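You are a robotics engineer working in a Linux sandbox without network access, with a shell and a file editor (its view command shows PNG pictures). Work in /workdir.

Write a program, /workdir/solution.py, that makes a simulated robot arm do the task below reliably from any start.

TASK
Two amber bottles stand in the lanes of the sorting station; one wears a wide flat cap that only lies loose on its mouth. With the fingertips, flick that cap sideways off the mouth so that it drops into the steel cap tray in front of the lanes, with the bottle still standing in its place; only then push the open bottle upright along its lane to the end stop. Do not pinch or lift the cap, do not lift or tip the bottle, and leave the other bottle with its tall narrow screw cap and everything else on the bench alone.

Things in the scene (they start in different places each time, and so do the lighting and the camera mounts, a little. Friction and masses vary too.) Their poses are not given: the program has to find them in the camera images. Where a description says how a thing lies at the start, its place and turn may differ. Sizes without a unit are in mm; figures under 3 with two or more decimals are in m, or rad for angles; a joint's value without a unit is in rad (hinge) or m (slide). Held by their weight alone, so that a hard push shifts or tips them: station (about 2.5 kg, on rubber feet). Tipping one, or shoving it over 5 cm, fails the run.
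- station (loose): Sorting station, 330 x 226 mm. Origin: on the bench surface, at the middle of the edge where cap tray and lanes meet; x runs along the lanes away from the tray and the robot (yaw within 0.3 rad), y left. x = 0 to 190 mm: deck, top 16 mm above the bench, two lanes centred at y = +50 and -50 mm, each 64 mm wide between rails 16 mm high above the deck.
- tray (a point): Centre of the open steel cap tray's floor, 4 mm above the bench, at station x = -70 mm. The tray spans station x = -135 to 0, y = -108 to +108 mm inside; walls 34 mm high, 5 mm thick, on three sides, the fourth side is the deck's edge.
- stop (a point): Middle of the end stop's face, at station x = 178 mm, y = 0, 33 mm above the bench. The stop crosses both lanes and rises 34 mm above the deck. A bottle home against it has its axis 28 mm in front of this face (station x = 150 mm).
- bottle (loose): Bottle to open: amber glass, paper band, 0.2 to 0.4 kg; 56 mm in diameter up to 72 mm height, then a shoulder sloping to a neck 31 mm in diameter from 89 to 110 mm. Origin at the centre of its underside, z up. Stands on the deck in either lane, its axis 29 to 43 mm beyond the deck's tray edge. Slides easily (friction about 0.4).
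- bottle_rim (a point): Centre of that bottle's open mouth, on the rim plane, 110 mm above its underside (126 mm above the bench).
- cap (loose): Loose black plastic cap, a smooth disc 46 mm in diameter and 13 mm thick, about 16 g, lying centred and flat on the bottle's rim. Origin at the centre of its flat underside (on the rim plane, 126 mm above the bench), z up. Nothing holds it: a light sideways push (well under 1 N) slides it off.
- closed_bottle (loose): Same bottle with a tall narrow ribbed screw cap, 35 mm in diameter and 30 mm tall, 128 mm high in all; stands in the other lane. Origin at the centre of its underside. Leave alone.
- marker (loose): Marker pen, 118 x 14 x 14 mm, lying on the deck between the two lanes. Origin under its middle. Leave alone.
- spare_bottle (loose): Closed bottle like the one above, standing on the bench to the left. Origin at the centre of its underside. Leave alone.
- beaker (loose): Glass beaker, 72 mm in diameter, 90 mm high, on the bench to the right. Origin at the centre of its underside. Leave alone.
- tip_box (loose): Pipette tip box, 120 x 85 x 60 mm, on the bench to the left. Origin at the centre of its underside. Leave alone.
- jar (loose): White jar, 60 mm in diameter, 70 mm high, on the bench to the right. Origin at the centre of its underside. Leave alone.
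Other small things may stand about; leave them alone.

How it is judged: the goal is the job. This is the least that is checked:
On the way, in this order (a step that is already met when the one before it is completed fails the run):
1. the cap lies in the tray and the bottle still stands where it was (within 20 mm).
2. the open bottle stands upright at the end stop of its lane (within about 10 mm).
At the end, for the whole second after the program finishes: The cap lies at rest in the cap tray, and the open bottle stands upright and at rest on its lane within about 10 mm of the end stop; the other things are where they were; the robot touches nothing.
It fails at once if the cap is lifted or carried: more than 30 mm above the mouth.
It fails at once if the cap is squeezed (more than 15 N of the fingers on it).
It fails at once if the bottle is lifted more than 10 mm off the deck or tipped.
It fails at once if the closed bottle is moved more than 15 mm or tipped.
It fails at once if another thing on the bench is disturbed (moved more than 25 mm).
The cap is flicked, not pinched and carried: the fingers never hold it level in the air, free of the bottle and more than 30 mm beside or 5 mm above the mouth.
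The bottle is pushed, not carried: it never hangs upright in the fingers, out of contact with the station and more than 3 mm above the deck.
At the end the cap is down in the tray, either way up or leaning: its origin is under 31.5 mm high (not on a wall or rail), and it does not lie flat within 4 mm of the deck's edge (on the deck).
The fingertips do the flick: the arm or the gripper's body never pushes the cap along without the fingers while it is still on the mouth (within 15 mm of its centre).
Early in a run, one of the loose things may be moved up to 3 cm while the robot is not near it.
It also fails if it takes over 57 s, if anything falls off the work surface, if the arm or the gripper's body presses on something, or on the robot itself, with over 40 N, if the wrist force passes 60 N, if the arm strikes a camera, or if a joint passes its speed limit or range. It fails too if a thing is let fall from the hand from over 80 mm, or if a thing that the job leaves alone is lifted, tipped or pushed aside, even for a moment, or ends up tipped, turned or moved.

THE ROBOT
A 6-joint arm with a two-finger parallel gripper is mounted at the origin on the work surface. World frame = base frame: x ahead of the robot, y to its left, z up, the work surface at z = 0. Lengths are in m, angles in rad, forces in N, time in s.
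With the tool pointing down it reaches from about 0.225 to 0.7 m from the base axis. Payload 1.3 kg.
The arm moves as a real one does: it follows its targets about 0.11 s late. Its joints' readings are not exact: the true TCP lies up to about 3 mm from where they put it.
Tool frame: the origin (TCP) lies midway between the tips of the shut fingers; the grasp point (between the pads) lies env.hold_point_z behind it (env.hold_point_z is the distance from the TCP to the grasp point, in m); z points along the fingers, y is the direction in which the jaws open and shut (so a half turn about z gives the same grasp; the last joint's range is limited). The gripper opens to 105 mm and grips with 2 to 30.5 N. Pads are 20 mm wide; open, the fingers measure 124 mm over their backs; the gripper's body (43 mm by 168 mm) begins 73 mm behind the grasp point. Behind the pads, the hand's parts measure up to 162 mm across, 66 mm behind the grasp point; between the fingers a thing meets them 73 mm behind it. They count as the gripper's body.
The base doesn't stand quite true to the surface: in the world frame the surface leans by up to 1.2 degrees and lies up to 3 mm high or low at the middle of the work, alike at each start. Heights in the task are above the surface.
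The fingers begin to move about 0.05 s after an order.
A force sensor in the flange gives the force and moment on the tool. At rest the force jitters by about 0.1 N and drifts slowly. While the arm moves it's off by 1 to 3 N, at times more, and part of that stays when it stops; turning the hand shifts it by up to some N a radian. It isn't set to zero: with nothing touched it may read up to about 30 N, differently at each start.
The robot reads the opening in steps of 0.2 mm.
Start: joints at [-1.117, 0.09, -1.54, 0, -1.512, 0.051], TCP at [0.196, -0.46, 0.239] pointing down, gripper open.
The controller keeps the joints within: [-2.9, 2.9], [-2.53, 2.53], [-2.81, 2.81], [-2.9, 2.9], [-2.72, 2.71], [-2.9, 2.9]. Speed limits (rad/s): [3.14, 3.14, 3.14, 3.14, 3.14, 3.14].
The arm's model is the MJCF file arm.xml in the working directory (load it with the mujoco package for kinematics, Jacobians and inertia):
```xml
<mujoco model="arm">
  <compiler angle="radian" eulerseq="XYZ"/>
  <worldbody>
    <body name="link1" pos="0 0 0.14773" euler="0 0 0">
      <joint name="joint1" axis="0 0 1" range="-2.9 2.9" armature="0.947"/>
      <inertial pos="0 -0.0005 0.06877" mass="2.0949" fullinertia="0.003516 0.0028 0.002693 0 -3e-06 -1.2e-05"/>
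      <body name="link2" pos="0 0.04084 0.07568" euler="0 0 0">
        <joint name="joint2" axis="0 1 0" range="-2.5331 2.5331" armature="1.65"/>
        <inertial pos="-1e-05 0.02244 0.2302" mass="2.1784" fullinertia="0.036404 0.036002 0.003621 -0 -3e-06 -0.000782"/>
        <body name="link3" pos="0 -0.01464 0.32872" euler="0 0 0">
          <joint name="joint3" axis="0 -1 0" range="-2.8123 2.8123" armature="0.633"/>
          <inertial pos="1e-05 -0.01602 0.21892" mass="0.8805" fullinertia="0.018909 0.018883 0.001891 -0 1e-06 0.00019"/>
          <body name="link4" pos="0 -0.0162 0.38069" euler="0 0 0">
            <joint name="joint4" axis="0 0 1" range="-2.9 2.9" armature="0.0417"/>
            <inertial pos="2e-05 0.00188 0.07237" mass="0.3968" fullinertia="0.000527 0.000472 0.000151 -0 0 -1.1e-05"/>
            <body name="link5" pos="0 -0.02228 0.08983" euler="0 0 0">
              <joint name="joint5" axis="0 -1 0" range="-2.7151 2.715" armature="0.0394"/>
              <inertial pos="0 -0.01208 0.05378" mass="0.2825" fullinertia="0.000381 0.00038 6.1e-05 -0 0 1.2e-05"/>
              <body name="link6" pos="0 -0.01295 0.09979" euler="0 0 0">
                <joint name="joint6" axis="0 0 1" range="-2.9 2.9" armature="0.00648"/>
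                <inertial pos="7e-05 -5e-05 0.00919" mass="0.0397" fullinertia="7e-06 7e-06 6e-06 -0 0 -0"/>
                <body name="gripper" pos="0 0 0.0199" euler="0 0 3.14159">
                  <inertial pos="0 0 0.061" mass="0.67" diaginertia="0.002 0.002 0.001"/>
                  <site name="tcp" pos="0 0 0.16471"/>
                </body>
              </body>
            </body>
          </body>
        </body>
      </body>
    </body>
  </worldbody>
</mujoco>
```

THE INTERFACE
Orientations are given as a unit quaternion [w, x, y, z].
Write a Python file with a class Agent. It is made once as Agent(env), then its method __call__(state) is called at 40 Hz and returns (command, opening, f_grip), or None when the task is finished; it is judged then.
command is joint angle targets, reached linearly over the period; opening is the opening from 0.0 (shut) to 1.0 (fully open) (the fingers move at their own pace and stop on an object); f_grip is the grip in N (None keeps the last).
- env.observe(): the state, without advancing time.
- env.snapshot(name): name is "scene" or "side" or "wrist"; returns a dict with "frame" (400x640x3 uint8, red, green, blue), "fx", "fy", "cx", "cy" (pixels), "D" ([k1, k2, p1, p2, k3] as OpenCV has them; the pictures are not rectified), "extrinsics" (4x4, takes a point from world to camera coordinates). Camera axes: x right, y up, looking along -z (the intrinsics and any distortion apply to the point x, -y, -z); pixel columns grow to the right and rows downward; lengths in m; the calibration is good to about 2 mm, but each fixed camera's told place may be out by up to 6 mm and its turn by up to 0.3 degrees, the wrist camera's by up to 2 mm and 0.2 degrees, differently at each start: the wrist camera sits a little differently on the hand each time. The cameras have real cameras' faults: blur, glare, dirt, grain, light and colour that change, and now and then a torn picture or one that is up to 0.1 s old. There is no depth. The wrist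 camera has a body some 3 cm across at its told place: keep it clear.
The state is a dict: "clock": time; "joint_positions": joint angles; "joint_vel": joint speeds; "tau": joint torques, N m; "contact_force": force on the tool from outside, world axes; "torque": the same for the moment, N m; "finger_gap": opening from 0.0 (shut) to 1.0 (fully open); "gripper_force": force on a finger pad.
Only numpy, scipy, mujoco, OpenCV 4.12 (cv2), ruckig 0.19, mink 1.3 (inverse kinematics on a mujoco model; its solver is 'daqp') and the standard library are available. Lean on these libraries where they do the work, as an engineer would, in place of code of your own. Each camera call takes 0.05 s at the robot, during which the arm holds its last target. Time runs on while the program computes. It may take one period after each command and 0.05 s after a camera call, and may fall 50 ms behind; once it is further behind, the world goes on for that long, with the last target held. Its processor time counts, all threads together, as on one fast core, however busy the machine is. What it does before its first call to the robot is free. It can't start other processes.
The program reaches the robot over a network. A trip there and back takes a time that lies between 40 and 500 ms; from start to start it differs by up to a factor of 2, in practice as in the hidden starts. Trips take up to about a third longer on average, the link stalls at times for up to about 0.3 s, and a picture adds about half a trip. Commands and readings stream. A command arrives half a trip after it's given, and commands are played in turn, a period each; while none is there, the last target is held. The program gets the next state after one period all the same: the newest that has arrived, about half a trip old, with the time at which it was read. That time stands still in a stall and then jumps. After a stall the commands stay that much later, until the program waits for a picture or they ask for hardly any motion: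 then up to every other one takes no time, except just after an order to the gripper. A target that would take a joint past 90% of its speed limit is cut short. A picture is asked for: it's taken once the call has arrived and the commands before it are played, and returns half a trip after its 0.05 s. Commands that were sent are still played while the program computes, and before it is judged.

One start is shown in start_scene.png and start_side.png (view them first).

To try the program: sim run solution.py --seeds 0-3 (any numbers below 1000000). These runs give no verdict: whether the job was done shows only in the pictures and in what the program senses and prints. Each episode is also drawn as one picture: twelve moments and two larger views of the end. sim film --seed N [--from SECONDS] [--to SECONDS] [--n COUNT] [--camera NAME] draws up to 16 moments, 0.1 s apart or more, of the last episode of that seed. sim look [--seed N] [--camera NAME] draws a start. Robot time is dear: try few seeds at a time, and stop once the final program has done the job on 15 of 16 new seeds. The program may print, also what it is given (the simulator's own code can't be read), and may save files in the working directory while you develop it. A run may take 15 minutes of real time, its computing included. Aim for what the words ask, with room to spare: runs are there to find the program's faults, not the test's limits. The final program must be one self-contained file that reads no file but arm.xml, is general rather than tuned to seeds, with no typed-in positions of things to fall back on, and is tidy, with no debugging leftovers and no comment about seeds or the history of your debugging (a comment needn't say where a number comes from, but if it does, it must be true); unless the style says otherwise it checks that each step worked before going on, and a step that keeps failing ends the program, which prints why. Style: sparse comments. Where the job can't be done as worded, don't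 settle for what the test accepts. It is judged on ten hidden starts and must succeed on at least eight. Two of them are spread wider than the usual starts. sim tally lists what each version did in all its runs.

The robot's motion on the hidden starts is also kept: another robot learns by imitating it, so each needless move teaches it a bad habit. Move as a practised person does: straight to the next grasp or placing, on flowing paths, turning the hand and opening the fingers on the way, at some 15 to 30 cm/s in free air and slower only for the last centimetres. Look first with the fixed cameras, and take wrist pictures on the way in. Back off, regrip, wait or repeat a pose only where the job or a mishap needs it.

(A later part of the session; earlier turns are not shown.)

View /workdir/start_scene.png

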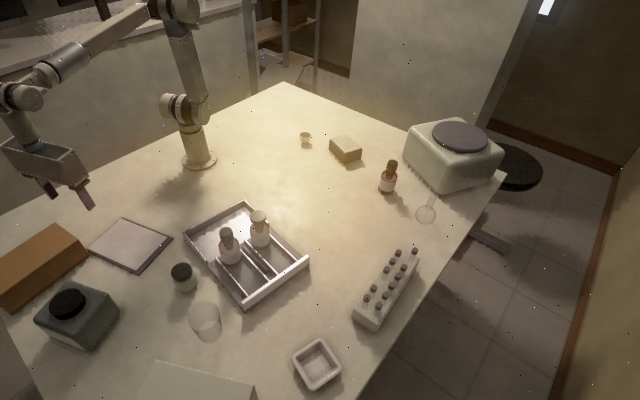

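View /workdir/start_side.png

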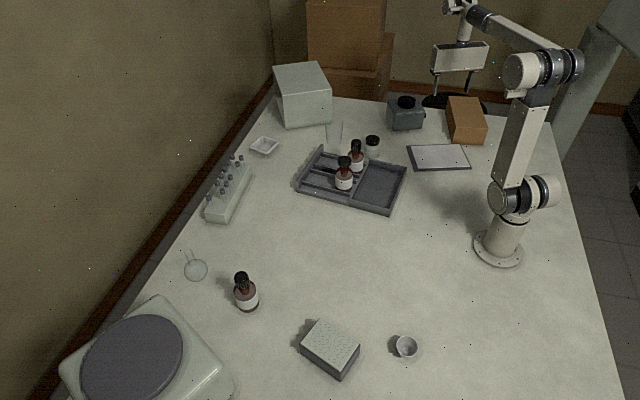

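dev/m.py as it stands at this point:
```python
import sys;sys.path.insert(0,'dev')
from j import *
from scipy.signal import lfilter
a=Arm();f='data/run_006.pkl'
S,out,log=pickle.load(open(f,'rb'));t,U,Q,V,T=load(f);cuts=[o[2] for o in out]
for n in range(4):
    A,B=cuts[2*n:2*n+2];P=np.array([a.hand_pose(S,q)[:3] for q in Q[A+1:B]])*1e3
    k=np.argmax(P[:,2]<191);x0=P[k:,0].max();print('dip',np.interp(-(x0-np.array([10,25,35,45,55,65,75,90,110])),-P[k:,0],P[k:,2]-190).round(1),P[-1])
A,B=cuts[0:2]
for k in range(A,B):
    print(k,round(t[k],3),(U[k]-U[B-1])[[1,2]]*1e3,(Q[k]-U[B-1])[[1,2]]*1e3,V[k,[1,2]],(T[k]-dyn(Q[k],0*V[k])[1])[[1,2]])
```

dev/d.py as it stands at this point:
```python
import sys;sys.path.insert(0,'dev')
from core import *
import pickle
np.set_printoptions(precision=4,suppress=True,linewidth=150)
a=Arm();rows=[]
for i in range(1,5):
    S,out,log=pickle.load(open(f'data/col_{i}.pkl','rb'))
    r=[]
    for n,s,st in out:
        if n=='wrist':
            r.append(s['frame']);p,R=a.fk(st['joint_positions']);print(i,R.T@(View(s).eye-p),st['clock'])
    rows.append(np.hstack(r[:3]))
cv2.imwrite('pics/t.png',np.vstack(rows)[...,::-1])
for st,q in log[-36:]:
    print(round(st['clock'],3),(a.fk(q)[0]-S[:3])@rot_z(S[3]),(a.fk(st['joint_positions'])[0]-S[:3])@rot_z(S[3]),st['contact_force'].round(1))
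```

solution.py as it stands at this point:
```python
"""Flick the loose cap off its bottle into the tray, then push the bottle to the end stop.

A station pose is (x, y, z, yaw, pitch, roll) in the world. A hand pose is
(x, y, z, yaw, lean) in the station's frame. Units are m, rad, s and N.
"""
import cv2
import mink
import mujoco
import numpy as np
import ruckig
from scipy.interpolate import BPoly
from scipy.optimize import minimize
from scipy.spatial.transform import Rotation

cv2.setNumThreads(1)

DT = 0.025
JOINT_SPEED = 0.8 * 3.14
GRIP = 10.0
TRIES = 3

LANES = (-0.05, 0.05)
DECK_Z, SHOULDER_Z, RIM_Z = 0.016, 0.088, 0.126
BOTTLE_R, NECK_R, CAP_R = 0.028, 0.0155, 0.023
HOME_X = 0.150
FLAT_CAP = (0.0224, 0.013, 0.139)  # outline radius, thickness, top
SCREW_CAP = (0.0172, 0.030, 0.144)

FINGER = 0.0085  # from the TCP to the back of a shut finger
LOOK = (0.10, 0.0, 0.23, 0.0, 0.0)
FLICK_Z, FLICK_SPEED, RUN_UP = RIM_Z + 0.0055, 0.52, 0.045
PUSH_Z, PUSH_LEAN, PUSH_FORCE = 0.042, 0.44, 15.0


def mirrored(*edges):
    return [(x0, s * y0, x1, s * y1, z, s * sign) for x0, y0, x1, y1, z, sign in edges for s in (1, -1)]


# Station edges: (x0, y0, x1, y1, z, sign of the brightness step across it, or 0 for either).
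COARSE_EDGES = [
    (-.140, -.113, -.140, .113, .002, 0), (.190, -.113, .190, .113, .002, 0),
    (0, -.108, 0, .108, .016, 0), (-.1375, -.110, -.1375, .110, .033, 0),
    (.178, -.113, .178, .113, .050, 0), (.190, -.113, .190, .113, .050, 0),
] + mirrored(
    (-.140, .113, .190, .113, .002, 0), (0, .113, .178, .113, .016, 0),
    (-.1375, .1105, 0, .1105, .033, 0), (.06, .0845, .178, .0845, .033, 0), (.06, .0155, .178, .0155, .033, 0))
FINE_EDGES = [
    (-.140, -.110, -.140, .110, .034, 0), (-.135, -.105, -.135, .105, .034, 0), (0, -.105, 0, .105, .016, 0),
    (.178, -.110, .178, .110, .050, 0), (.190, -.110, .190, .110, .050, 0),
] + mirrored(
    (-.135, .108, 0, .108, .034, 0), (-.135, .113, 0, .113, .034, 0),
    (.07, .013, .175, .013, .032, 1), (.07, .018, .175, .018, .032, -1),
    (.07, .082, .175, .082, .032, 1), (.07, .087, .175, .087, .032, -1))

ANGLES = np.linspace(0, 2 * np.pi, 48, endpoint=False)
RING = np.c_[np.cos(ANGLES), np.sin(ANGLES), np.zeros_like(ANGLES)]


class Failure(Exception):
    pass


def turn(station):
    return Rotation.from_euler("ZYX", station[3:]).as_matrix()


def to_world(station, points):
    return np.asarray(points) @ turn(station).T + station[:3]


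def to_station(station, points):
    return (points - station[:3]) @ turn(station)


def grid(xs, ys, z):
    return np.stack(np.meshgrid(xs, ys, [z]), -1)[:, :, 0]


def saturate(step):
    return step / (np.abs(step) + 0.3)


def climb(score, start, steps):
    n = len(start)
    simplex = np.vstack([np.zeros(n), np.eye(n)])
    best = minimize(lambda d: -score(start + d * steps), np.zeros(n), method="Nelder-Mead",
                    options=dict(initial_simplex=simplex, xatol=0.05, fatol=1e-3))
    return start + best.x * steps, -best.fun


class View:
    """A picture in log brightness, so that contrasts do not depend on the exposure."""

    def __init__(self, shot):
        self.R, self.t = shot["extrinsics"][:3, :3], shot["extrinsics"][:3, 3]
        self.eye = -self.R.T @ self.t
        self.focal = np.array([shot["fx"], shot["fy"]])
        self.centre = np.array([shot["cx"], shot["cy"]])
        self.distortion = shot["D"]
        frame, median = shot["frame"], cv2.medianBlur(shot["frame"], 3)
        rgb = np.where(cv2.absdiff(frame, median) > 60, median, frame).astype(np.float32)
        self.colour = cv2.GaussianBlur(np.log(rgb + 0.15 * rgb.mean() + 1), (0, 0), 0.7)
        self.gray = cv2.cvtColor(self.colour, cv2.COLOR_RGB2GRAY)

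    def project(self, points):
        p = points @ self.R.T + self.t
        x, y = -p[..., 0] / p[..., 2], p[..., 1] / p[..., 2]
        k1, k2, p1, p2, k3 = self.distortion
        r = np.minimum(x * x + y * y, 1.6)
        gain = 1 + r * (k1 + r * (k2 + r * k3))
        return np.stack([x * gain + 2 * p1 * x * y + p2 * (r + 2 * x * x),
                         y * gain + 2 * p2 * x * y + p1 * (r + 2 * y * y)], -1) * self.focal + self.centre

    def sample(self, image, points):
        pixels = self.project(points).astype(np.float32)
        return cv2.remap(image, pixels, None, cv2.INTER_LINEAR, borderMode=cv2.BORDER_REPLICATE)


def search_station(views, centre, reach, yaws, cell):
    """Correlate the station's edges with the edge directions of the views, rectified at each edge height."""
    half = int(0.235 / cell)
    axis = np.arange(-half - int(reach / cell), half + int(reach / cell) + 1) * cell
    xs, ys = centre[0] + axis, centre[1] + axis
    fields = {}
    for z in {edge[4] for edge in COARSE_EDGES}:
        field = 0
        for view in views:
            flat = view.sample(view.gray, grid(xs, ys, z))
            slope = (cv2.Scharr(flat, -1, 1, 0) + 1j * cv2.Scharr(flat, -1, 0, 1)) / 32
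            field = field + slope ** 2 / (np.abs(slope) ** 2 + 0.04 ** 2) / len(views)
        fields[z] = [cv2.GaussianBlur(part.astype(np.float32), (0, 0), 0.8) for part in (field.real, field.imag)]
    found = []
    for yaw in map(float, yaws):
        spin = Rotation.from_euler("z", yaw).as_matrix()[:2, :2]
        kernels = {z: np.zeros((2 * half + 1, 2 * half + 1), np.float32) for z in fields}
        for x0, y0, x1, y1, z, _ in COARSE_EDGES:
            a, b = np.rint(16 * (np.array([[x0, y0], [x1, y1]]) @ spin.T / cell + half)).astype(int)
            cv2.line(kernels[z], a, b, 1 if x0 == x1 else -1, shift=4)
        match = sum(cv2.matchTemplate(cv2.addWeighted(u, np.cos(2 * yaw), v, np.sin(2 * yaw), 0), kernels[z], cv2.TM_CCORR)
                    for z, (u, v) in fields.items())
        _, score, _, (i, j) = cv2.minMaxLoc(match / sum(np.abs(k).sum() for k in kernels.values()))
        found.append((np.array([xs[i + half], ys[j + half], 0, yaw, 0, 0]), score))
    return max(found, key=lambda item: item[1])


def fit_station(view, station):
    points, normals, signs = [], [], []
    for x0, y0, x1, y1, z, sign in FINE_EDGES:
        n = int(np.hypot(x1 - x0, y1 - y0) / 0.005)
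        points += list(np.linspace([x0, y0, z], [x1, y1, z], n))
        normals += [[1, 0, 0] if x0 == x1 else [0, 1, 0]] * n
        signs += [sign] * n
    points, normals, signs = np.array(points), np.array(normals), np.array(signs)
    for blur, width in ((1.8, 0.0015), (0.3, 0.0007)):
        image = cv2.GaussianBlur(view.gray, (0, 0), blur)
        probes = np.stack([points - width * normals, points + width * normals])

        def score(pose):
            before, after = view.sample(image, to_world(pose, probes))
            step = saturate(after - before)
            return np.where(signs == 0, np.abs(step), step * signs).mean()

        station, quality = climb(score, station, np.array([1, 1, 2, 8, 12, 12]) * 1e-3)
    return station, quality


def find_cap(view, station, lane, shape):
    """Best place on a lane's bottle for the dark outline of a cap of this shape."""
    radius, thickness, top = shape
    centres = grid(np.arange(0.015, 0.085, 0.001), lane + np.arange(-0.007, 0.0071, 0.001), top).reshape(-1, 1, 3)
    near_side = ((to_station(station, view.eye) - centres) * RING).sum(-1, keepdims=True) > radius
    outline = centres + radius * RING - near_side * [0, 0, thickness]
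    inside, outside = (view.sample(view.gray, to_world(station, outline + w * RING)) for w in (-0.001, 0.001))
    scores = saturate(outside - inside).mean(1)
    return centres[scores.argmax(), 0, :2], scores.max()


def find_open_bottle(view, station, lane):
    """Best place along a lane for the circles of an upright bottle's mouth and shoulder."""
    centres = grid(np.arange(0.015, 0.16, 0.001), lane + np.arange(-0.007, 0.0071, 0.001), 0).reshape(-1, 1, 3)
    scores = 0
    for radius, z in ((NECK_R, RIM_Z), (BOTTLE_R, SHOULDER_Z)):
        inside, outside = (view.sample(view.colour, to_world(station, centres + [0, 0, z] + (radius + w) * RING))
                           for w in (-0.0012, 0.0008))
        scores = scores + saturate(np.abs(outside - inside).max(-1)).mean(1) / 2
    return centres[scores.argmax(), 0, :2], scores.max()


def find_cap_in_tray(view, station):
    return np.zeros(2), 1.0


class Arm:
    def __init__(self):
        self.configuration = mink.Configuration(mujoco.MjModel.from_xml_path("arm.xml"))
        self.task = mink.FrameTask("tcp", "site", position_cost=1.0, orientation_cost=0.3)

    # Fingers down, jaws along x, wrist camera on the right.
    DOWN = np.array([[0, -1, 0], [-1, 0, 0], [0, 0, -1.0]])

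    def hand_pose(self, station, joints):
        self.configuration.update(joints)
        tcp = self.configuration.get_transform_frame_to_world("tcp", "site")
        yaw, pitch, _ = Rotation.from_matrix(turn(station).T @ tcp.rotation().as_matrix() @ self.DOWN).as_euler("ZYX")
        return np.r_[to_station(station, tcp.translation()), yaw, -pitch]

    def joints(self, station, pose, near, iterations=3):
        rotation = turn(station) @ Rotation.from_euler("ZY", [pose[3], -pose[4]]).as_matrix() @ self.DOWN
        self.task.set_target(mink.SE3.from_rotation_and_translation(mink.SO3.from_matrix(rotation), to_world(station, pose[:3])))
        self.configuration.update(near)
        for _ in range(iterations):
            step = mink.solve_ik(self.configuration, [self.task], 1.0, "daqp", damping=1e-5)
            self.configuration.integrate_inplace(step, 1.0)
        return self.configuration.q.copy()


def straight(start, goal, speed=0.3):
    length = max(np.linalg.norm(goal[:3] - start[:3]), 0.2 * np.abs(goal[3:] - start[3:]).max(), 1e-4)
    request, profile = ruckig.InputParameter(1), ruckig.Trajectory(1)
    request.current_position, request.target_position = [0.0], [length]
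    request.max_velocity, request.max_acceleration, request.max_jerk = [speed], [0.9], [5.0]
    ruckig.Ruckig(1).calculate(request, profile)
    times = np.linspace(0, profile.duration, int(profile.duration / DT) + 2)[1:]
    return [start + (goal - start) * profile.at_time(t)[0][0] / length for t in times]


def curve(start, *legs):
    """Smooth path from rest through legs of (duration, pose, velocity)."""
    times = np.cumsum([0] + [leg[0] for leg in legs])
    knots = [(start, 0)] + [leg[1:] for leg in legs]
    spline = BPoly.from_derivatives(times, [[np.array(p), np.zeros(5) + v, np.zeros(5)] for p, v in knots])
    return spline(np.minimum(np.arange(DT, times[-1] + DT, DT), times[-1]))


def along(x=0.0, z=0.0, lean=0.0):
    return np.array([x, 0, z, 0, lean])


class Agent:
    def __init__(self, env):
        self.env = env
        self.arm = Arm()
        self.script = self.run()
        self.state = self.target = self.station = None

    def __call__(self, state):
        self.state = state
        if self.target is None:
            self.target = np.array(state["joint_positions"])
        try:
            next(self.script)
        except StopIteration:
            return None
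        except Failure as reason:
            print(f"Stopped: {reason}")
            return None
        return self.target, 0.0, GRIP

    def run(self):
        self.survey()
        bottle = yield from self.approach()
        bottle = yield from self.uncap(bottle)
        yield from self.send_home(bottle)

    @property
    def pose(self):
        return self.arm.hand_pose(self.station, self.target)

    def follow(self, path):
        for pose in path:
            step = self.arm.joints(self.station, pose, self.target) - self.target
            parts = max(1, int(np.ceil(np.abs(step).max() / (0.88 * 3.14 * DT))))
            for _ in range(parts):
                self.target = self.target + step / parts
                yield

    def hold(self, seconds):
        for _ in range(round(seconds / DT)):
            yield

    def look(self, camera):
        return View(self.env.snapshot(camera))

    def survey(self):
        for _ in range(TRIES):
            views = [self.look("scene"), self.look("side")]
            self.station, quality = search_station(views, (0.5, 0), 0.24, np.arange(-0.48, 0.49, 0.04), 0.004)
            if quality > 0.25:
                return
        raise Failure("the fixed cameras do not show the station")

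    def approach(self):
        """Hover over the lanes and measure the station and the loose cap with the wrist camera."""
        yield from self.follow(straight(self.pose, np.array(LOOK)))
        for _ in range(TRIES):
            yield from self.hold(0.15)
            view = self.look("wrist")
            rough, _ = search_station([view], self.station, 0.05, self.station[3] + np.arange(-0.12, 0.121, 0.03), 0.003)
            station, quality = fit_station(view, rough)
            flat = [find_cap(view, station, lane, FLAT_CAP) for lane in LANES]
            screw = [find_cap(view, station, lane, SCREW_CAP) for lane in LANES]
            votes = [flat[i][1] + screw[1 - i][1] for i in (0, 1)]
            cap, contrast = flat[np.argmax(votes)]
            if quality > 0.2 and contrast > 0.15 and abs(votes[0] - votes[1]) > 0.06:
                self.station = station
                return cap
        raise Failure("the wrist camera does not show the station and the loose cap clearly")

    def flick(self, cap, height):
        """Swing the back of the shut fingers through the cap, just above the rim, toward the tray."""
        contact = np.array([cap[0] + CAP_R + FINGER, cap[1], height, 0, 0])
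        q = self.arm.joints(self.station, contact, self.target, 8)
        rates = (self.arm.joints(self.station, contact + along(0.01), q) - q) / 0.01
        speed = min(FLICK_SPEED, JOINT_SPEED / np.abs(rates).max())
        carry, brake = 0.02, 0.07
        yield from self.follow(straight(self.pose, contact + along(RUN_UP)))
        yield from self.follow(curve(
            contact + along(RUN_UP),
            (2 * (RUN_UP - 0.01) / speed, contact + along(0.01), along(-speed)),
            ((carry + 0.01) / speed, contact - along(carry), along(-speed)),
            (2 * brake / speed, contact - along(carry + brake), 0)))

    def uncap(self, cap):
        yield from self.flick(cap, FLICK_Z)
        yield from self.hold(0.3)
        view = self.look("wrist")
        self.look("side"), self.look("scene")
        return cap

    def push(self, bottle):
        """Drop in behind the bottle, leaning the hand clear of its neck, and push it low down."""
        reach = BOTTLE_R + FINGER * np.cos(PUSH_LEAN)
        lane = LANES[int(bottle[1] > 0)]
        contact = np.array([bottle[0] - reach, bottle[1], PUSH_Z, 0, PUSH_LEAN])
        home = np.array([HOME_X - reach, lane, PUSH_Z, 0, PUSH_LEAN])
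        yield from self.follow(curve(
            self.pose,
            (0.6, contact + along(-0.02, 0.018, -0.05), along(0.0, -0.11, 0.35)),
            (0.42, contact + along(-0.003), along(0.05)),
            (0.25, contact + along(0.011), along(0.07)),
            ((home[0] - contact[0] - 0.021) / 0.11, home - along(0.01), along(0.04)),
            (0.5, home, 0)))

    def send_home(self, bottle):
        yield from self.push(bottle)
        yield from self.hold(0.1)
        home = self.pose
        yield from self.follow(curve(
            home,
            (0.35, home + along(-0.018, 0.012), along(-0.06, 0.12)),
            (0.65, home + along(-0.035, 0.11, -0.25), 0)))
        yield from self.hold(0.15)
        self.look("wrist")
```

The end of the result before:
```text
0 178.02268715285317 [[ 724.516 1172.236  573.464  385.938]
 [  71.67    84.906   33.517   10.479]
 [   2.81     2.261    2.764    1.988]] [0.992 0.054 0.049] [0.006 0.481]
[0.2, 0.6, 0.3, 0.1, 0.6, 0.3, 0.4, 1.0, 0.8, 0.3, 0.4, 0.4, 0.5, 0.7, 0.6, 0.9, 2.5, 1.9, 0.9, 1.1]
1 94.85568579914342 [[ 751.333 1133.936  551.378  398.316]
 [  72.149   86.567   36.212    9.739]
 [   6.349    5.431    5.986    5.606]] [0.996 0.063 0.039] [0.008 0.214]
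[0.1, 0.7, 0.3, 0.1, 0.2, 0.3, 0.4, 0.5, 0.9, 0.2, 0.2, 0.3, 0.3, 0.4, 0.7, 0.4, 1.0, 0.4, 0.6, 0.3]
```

```bash
cd /workdir; cat > dev/off.py <<'E'
import sys;sys.path.insert(0,'.');sys.path.insert(0,'dev')
import numpy as np,mujoco,pickle
np.set_printoptions(precision=1,suppress=True,linewidth=190)
KP=np.array([751,1134,551,400,398,100.]);KD=np.array([72,86.5,36,10,9.7,1.5]);FC=[1.7,4.75,1.96,.4,.468,.1];FV=[1.2,4.05,.77,.2,.2,.05]
def build(S=None,b=None,mu=.4,sol=.01,dr=1):
    x=open('arm.xml').read()
    for j in range(6): x=x.replace(f'name="joint{j+1}"',f'name="joint{j+1}" frictionloss="{FC[j]}" damping="{FV[j]}" solreffriction="0.002 1" solimpfriction="0.999 0.9999 0.001"')
    x=x.replace('<worldbody>',f'<option timestep="0.001" integrator="implicitfast" cone="elliptic"/><default><geom friction="{mu} .005 .0001" solref="{sol} {dr}"/></default><worldbody>')
    if S is not None:
        x=x.replace('<site name="tcp"','<geom type="box" size=".01 .0085 .03" pos="0 0 .13471"/><site name="tcp"')
        from solution import to_world
        p=lambda *v:' '.join(map(str,to_world(S,v)))
        bx=lambda x0,x1,y0,y1,z:f'<geom type="box" pos="{(x0+x1)/2} {(y0+y1)/2} {z/2}" size="{(x1-x0)/2} {(y1-y0)/2} {z/2}"/>'
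        A=np.linspace(0,6.283,24,endpoint=False)
        vs=' '.join(f'{r*np.cos(a)} {r*np.sin(a)} {z}' for a in A for r,z in((.028,0),(.028,.072),(.0155,.089)))
        x=x.replace('</worldbody>',f'<geom type="plane" size="2 2 1"/><body pos="{p(0,0,0)}" euler="0 0 {S[3]}">'+bx(-.14,0,-.113,.113,.004)+bx(0,.19,-.113,.113,.016)+bx(-.14,-.135,-.113,.113,.034)+bx(-.14,0,.108,.113,.034)+bx(-.14,0,-.113,-.108,.034)+f'</body><body pos="{p(*b,.016)}"><freejoint/><geom type="mesh" mesh="b" mass=".25"/><geom type="cylinder" size=".0155 .011" pos="0 0 .099" mass=".02"/></body><body name="cap" pos="{p(*b,.1325)}"><freejoint/><geom type="cylinder" size=".023 .0065" mass=".016"/></body></worldbody><asset><mesh name="b" vertex="{vs}"/></asset>')
    return mujoco.MjModel.from_xml_string(x)
def sim(m,U,I0=0):
    d=mujoco.MjData(m);d.qpos[:6]=U[0];mujoco.mj_forward(m,d);r1=U[0].copy();r=U[0].copy();I=np.zeros(6)+I0;P=[];h=.001
    for a,b in zip(U[:-1],U[1:]):
        for k in range(25):
            r1+=h/.063*(a+(b-a)*k/25-r1);rd=(r1-r)/.039;r+=h*rd;e=r-d.qpos[:6];v=d.qvel[:6]
            I+=h*5.8*KP*np.clip(e,-.008,.008)/(1+(abs(v).max()/.214)**2)
            d.qfrc_applied[:6]=KP*e+KD*(rd-v)+I+d.qfrc_bias[:6];mujoco.mj_step(m,d)
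            if k%5==0:P.append(d.site_xpos[0].copy())
    return np.array(P),d
if __name__=='__main__':
    S,out,log=pickle.load(open('data/run_006.pkl','rb'));cuts=[o[2] for o in out];U=[q for _,q in log];V=[];mk=[]
    for a,b in zip([0]+cuts,cuts): mk.append(len(V));V+=U[a:b]+[U[b-1]]*14
    P,_=sim(build(),np.array(V));mk.append(len(V))
    for n in range(4):
        p=P[mk[2*n+1]*5:mk[2*n+2]*5]*1e3;k=np.argmax(p[:,2]<191);x0=p[k:,0].max()
        print(np.interp(-(x0-np.array([10,25,35,45,55,65,75,90,110])),-p[k:,0],p[k:,2]-190))
E
python dev/off.py
```

```text
[-3.  -4.4 -4.7 -4.8 -4.8 -4.6 -4.4 -3.9 -2.9]
[-1.4 -2.  -2.2 -2.2 -2.1 -1.9 -1.6 -1.1  0.1]
[-4.5 -5.4 -5.4 -5.2 -4.9 -4.6 -4.3 -3.8 -2.9]
[-0.2 -0.6 -0.7 -0.7 -0.7 -0.7 -0.6 -0.3  0.3]
```

```bash
cd /workdir; python - <<'E'
s=open('solution.py').read()
a=s.index('        carry, brake = 0.02');b=s.index('    def uncap')
s=s[:a]+'''        start = self.pose
        descent = max(0.5, np.linalg.norm((contact + along(RUN_UP) - start)[:3]) / 0.15)
        # The slow lead-in lets the servos take up the reversed joint friction; without it the stroke sags onto the rim.
        yield from self.follow(curve(
            start,
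            (descent, contact + along(RUN_UP + LEAD_IN), along(-LEAD_SPEED)),
            (LEAD_IN / LEAD_SPEED, contact + along(RUN_UP), along(-LEAD_SPEED)),
            (2 * (RUN_UP - 0.015) / (speed + LEAD_SPEED), contact + along(0.015), along(-speed)),
            (0.045 / speed, contact - along(0.03), along(-speed)),
            (0.12 / speed, contact - along(0.09), 0)))

'''+s[b:]
s=s.replace("FLICK_Z, FLICK_SPEED, RUN_UP = RIM_Z + 0.0055, 0.52, 0.045","FLICK_Z, FLICK_SPEED, RUN_UP = RIM_Z + 0.007, 0.45, 0.04\nLEAD_IN, LEAD_SPEED = 0.008, 0.016")
open('solution.py','w').write(s)
E
cat > dev/o.py <<'E'
from off import *
import solution as so
from multiprocessing import Pool
Q0=np.array([-1.117,0.09,-1.54,0,-1.512,0.051])
def one(args):
    seed,par,stall=args
    for k,v in par.items(): setattr(so,k,v)
    g=np.random.default_rng(seed);S=np.array([g.uniform(.43,.58),g.uniform(-.15,.15),0,g.uniform(-.3,.3),0,0]);b=np.array([g.uniform(.029,.043),g.choice([-.05,.05])])
    a=so.Agent(None);a.station=S;a.target=Q0.copy();U=[Q0]
    for _ in a.follow(so.straight(a.pose,np.array(so.LOOK))):U.append(a.target)
    U+=[a.target]*15;n0=len(U)
    for _ in a.flick(b,so.FLICK_Z):U.append(a.target)
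    if stall:
        k=len(U)-g.integers(8,22);U[k:k]=[U[k]]*(g.integers(1,3) if stall==1 else g.integers(4,12))
    U+=[a.target]*45
    P,d=sim(build(S,b,g.uniform(.2,.7),g.choice([.004,.01]),g.choice([1,.6])),np.array(U));p=so.to_station(S,P[n0*5:])*1e3
    x=p[:,0]-b[0]*1e3;w=(x<33)&(x>-24)&(p[:,2]<160);k=np.argmax(w);c=so.to_station(S,d.body('cap').xpos)*1e3
    return np.r_[p[w,2].min()-126,p[k,2]-126,(x[k]-x[k+4])/.02,c,(-135<c[0]<0)*(abs(c[1])<108)*(c[2]<31.5)*100]
if __name__=='__main__':
  with Pool(4) as pool:
    for par,stall in eval(sys.argv[1]):
        R=np.array(pool.map(one,[(i,par,stall) for i in range(48)]));print(par,stall,'\n  min',R.min(0),'\n  mean',R.mean(0),'\n  max',R.max(0))
E
time python dev/o.py "[(dict(LEAD_IN=l,LEAD_SPEED=s,FLICK_SPEED=v),0) for l,s,v in ((.008,.016,.45),(.008,.025,.45),(.004,.012,.45),(.008,.016,.35),(.008,.016,.25),(.008,.016,.55))]+[(dict(FLICK_SPEED=.45),k) for k in (1,2)]"
```

```text
{'LEAD_IN': 0.008, 'LEAD_SPEED': 0.016, 'FLICK_SPEED': 0.45} 0 
  min [   4.2    4.3  419.1 -122.1  -71.    10.5  100. ] 
  mean [  5.1   5.1 421.9 -96.6 -21.8  11.4 100. ] 
  max [  5.8   5.8 425.5 -45.7  52.1  27.  100. ]
{'LEAD_IN': 0.008, 'LEAD_SPEED': 0.025, 'FLICK_SPEED': 0.45} 0 
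  min [   4.     4.   417.  -112.3  -82.3   10.5  100. ] 
  mean [  5.    5.  422.8 -97.6 -20.8  12.5 100. ] 
  max [  5.8   5.8 424.7 -44.6  53.1  27.  100. ]
{'LEAD_IN': 0.004, 'LEAD_SPEED': 0.012, 'FLICK_SPEED': 0.45} 0 
  min [   4.2    4.2  419.  -128.2  -56.4   10.5  100. ] 
  mean [  5.    5.  422.3 -98.1 -21.7  12.4 100. ] 
  max [  5.6   5.6 426.2 -42.1  53.3  27.  100. ]
{'LEAD_IN': 0.008, 'LEAD_SPEED': 0.016, 'FLICK_SPEED': 0.35} 0 
  min [   4.8    4.8  335.4 -107.6  -55.6   10.5  100. ] 
  mean [  5.4   5.4 337.8 -73.3 -21.1  14.1 100. ] 
  max [  5.9   6.  339.8 -30.5  66.   27.  100. ]
{'LEAD_IN': 0.008, 'LEAD_SPEED': 0.016, 'FLICK_SPEED': 0.25} 0 
  min [  5.5   5.5 244.4 -88.1 -63.7  10.5 100. ] 
  mean [  5.9   5.9 246.3 -62.5 -21.   12.  100. ] 
  max [  6.2   6.2 247.8 -26.2  50.9  27.  100. ]
{'LEAD_IN': 0.008, 'LEAD_SPEED': 0.016, 'FLICK_SPEED': 0.55} 0 
  min [   3.9    4.   488.4 -111.8  -58.7   10.5  100. ] 
  mean [   4.9    4.9  498.5 -101.9  -21.2   10.9  100. ] 
  max [  5.7   5.8 501.5 -47.   52.7  27.  100. ]
{'FLICK_SPEED': 0.45} 1 
  min [   4.2    4.2  268.5 -127.2  -82.4   10.5  100. ] 
  mean [  5.2   5.3 393.7 -88.  -21.1  12.5 100. ] 
  max [  5.9   6.  423.8 -35.7  59.9  27.  100. ]
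{'FLICK_SPEED': 0.45} 2 
  min [   4.     4.    58.1 -112.   -71.9   10.5  100. ] 
  mean [  5.2   5.6 354.3 -93.  -21.   11.4 100. ] 
  max [  5.9   7.  424.4 -32.   69.4  27.  100. ]

real	0m28.263s
user	1m49.631s
sys	0m0.351s
```

```bash
cd /workdir; sed -i 's/RIM_Z + 0.007, 0.45, 0.04/RIM_Z + 0.008, 0.42, 0.04/; s/LEAD_IN, LEAD_SPEED = 0.008, 0.016/LEAD_IN, LEAD_SPEED = 0.006, 0.02/' solution.py; python dev/o.py "[({},0)]"; cat solution.py dev/hook.py > dev/logged.py; sim run dev/logged.py --seeds 5; sim run dev/logged.py --seeds 1-2;  sim run dev/logged.py --seeds 7
cat > dev/rep.py <<'E'
import sys;sys.path.insert(0,'.')
from solution import *
import pickle
np.set_printoptions(precision=1,suppress=True,linewidth=170)
a=Arm();rows=[]
for n in sys.argv[1:]:
    S,out,log=pickle.load(open(f'data/run_{int(n):03d}.pkl','rb'));W=[o for o in out if o[0]=='wrist'];v=View(W[0][1])
    fl=[find_cap(v,S,l,FLAT_CAP) for l in LANES];sc=[find_cap(v,S,l,SCREW_CAP) for l in LANES];i=np.argmax([fl[i][1]+sc[1-i][1] for i in(0,1)]);cap=fl[i][0]
    P=np.array([a.hand_pose(S,s['joint_positions'])[:3] for s,_ in log])*1e3;t=np.array([s['clock'] for s,_ in log]);F=np.array([s['contact_force']@turn(S) for s,_ in log])
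    k=np.arange(len(P));x=P[:,0]-cap[0]*1e3;w=(x<36)&(x>-24)&(k>W[0][2]+1)&(k<=W[1][2]+1);j=np.argmax(w)
    low=(P[:,2]<46);f0=F[low][:3,0].mean()
    print(n,'cap',cap*1e3,'q %.2f'%fit_station(v,S)[1],'votes %.2f %.2f'%(fl[i][1]+sc[1-i][1],fl[1-i][1]+sc[i][1]),'clear',(P[w,2]-126)[[0,-1]] if w.any() else None,'v %.0f'%((x[j-1]-x[j+1])/(t[j+1]-t[j-1]+1e-9)),'pushF',(f0-F[low,0]).max().round(1),np.median(f0-F[low,0]).round(1),'xmax',P[low,0].max().round(1),'z',P[low,2].min().round(1),[((p*1e3).round().tolist(),round(float(s),2)) for p,s in [find_open_bottle(View(o[1]),S,LANES[i]) for o in W]])
    g=lambda f:cv2.resize(np.clip(f*(110/f.mean()),0,255).astype(np.uint8),None,fx=.8,fy=.8,interpolation=cv2.INTER_AREA)
    rows.append(np.hstack([g(o[1]['frame']) for o in (W[0],W[1],W[-1])]))
cv2.imwrite('pics/t.png',np.vstack(rows)[...,::-1])
E
python dev/rep.py 5 7 8 9 10
```

View /workdir/pics/t.png

```text
{} 0 
  min [   5.2    5.2  394.6 -112.   -60.6    9.1  100. ] 
  mean [  6.1   6.1 398.2 -92.  -20.9  12.  100. ] 
  max [  6.8   6.8 399.8 -40.1  74.8  27.  100. ]
seed 5: ran (13.48 s, 0.08 s of it while the program computed)
  peaks (forces smoothed over 0.04 s; joint_speed as a share of its limit): {'wrist_N': 1.78, 'joint_speed': 0.45}
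  printed:
    data/run_007.pkl [ 0.5064  0.064  -0.0026 -0.1263 -0.007   0.0059]
seed 5 drawn, picture: /workdir/pics/film_9_5.png
1 run
seed 1: ran (12.05 s, 0.07 s of it while the program computed)
  peaks (forces smoothed over 0.04 s; joint_speed as a share of its limit): {'wrist_N': 1.78, 'joint_speed': 0.46}
  printed:
    data/run_008.pkl [ 0.5079  0.0353 -0.0013  0.2733 -0.0145 -0.002 ]
seed 2: ran (12.71 s, 0.07 s of it while the program computed)
  peaks (forces smoothed over 0.04 s; joint_speed as a share of its limit): {'wrist_N': 1.77, 'joint_speed': 0.49}
  printed:
    data/run_009.pkl [ 0.5318 -0.0591 -0.0007 -0.2408 -0.0058  0.0022]
seed 1 drawn, picture: /workdir/pics/film_11_1.png
seed 2 drawn, picture: /workdir/pics/film_11_2.png
2 run
seed 7: ran (13.86 s, 0.07 s of it while the program computed)
  peaks (forces smoothed over 0.04 s; joint_speed as a share of its limit): {'wrist_N': 1.82, 'joint_speed': 0.46}
  printed:
    data/run_010.pkl [ 0.527   0.139  -0.0008 -0.157  -0.0105  0.0008]
seed 7 drawn, picture: /workdir/pics/film_12_7.png
1 run
5 cap [40. 51.] q 0.33 votes 0.88 0.71 clear [-1.   0.5] v 470 pushF 1.5 0.2 xmax 114.2 z 39.9 [([43.0, 47.0], 0.26), ([41.0, 51.0], 0.47), ([148.0, 50.0], 0.45)]
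7 cap [31. 50.] q 0.46 votes 1.09 0.59 clear [6.  6.9] v 381 pushF 0.7 -0.3 xmax 114.2 z 40.1 [([35.0, 46.0], 0.36), ([33.0, 50.0], 0.56), ([148.0, 53.0], 0.56)]
8 cap [ 37. -52.] q 0.45 votes 1.01 0.58 clear [5.9 6.8] v 390 pushF 1.3 0.1 xmax 114.2 z 40.4 [([25.0, -48.0], 0.47), ([35.0, -54.0], 0.49), ([150.0, -50.0], 0.53)]
9 cap [ 33. -50.] q 0.36 votes 0.75 0.45 clear [6.3 7.3] v 382 pushF 1.2 -0.1 xmax 114.2 z 39.9 [([19.0, -47.0], 0.3), ([33.0, -50.0], 0.34), ([148.0, -47.0], 0.43)]
10 cap [ 38. -50.] q 0.34 votes 1.02 0.60 clear [6.1 7. ] v 398 pushF 0.9 0.1 xmax 114.2 z 40.1 [([25.0, -46.0], 0.4), ([38.0, -50.0], 0.42), ([149.0, -55.0], 0.42)]
```

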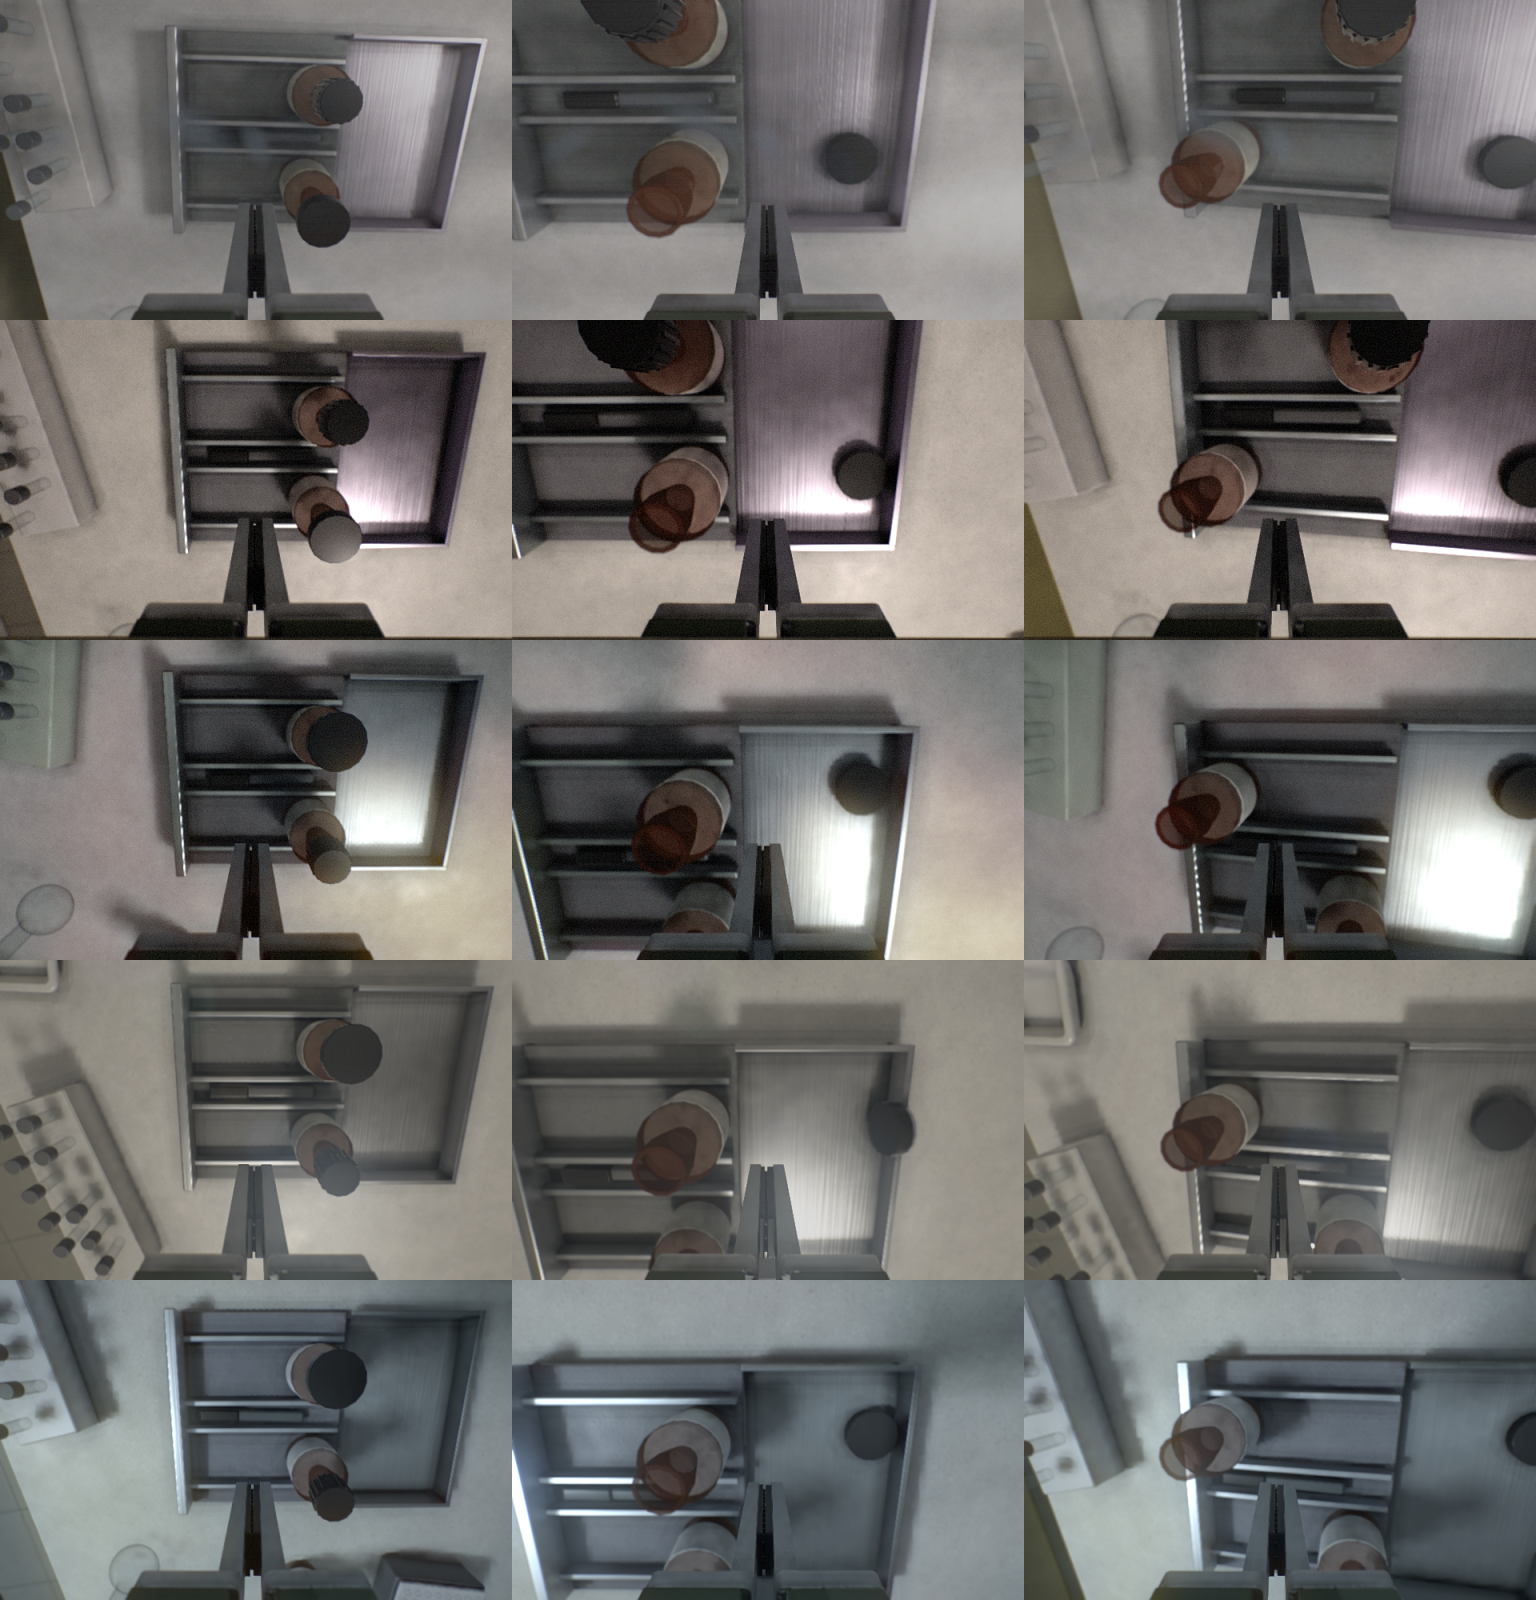

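```bash
cd /workdir; sim film --seed 2 --from 5.5 --to 7.0 --n 16 --camera wrist; python dev/o.py "[(dict(FLICK_SPEED=v),0) for v in (.3,.34,.38)]"
```

View /workdir/pics/part_3_2.png

```text
picture: /workdir/pics/part_3_2.png
{'FLICK_SPEED': 0.3} 0 
  min [  6.    6.  291.4 -88.9 -68.9  10.5 100. ] 
  mean [  6.6   6.6 293.  -61.2 -22.   13.2 100. ] 
  max [  7.1   7.1 294.9 -20.1  51.   27.  100. ]
{'FLICK_SPEED': 0.34} 0 
  min [   5.7    5.7  326.2 -111.   -76.8   10.5  100. ] 
  mean [  6.4   6.4 329.3 -69.1 -22.5  13.7 100. ] 
  max [  6.9   6.9 331.  -31.9  60.7  27.  100. ]
{'FLICK_SPEED': 0.38} 0 
  min [   5.4    5.4  361.9 -112.   -53.9   10.5  100. ] 
  mean [  6.2   6.2 364.3 -84.  -19.5  12.5 100. ] 
  max [  6.8   6.8 365.6 -14.2  69.2  27.  100. ]
```

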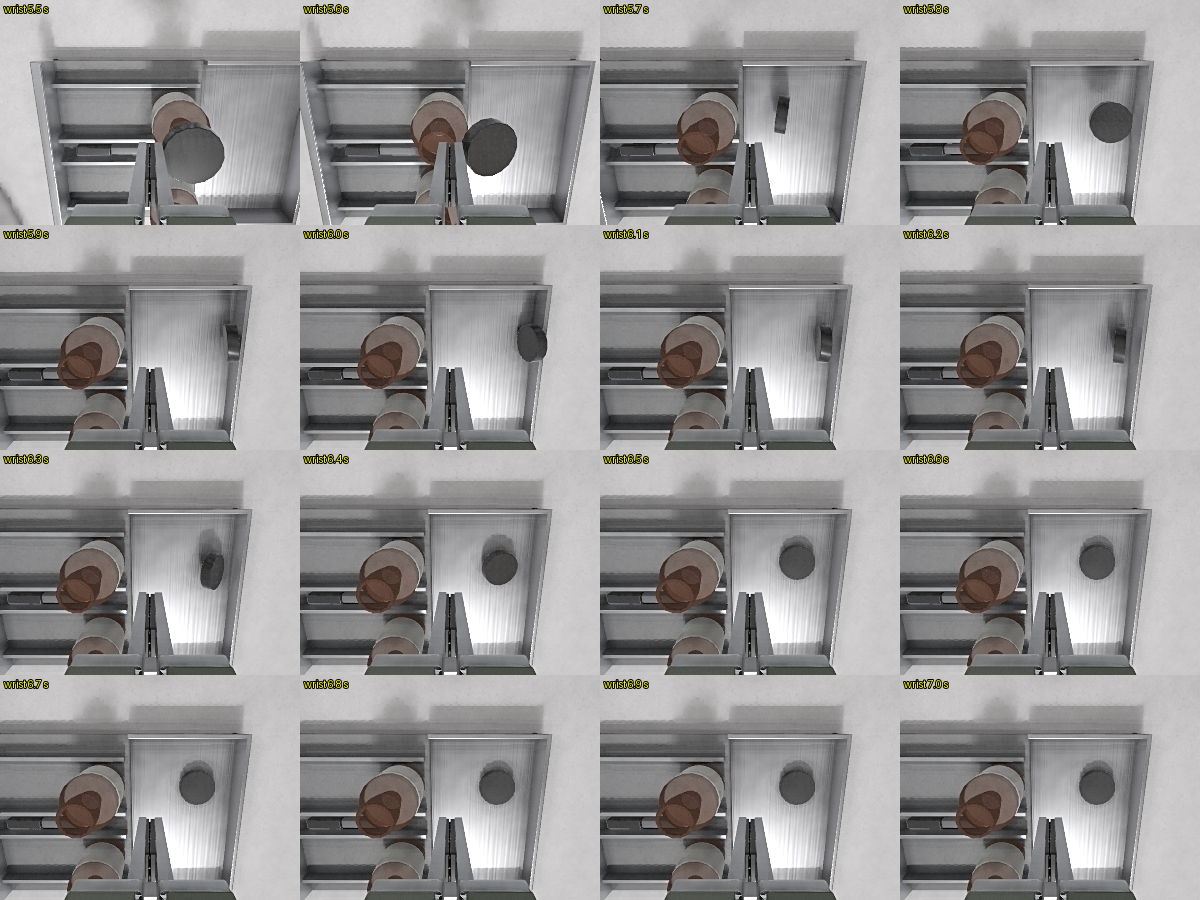

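```bash
cd /workdir; cat > dev/p.py <<'E'
import sys;sys.path.insert(0,'.')
from solution import *
import pickle,glob
def disc(n): return cv2.getStructuringElement(cv2.MORPH_ELLIPSE,(n,n))
def blob(view,station,wrist=True):
    floor=to_world(station,grid(np.arange(-.133,-.003,.002),np.arange(-.106,.107,.002),.015))
    flat=view.sample(view.gray,floor);u,v=np.moveaxis(view.project(floor),-1,0)
    seen=(u>0)&(u<640)&(v>0)&(v<355)&((v<245)|(abs(u-view.centre[0])>50))|(not wrist)
    pad=cv2.copyMakeBorder(flat,35,35,35,35,cv2.BORDER_REPLICATE)
    dark=cv2.morphologyEx(pad,cv2.MORPH_BLACKHAT,disc(33))[35:-35,35:-35]*seen
    dark=cv2.morphologyEx(dark,cv2.MORPH_OPEN,disc(7))
    return flat,dark
def outline(view,station):
    radius,th,_=FLAT_CAP
    centres=grid(np.arange(-.114,-.02,.002),np.arange(-.086,.087,.002),.017).reshape(-1,1,3)
    near=((to_station(station,view.eye)-centres)*RING).sum(-1,keepdims=True)>radius
    o=centres+radius*RING-near*[0,0,th]
    i,ou=(view.sample(view.gray,to_world(station,o+w*RING)) for w in(-.002,.002));return saturate(ou-i).mean(1).max()
def votes(v,S):
    r=[]
    for w,k in((.001,.3),(.0006,.3),(.0006,.1),(.0006,.04)):
        def f(lane,shape):
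            radius,thickness,top=shape
            centres = grid(np.arange(0.015, 0.065, 0.0007), lane + np.arange(-0.006, 0.0061, 0.0007), top).reshape(-1, 1, 3)
            near = ((to_station(S, v.eye) - centres) * RING).sum(-1, keepdims=True) > radius
            o = centres + radius * RING - near * [0, 0, thickness]
            a,b=(v.sample(v.gray,to_world(S,o+s*w*RING)) for s in(-1,1));g=b-a;return (g/(abs(g)+k)).mean(1).max()
        r.append('%.2f/%.2f'%tuple(sorted([f(LANES[i],FLAT_CAP)+f(LANES[1-i],SCREW_CAP) for i in(0,1)])))
    return r
T=[]
for f in sorted(glob.glob('data/col*')+glob.glob('data/run*')):
    if '006' in f: continue
    S,out,log=pickle.load(open(f,'rb'));W=[View(o[1]) for o in out if o[0]=='wrist']
    if 'col' in f: S=fit_station(W[0],search_station([W[0]],S,.05,S[3]+np.arange(-.12,.121,.03),.003)[0])[0];v=W[3]
    else: v=W[1]
    fl,dk=blob(v,S);print(f,round(float(dk.max()),2),round(float(outline(v,S)),2),votes(W[0],S))
    T.append(np.vstack([(fl-fl.mean())*100+128,dk*300]))
cv2.imwrite('pics/t.png',cv2.resize(np.clip(np.hstack(T),0,255).astype(np.uint8),None,fx=3,fy=3))
E
python dev/p.py
```

View /workdir/pics/t.png

```text
data/col_1.pkl 0.05 0.1 ['0.58/1.06', '0.47/0.90', '0.70/1.30', '0.89/1.53']
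data/col_2.pkl 0.08 0.08 ['0.44/0.77', '0.36/0.61', '0.56/1.02', '0.68/1.33']
data/col_3.pkl 0.28 0.13 ['0.48/1.01', '0.39/0.82', '0.58/1.26', '0.70/1.54']
data/col_4.pkl 0.2 0.14 ['0.49/1.04', '0.40/0.88', '0.61/1.30', '0.76/1.54']
data/run_005.pkl 0.67 0.49 ['0.72/0.88', '0.59/0.74', '0.96/1.08', '1.25/1.30']
data/run_007.pkl 0.81 0.35 ['0.59/1.12', '0.51/0.93', '0.79/1.36', '0.95/1.62']
data/run_008.pkl 0.9 0.41 ['0.58/1.02', '0.48/0.87', '0.72/1.27', '0.92/1.51']
data/run_009.pkl 0.13 0.27 ['0.45/0.76', '0.37/0.61', '0.59/0.99', '0.75/1.27']
data/run_010.pkl 0.46 0.35 ['0.59/1.03', '0.49/0.85', '0.74/1.27', '0.92/1.54']
```

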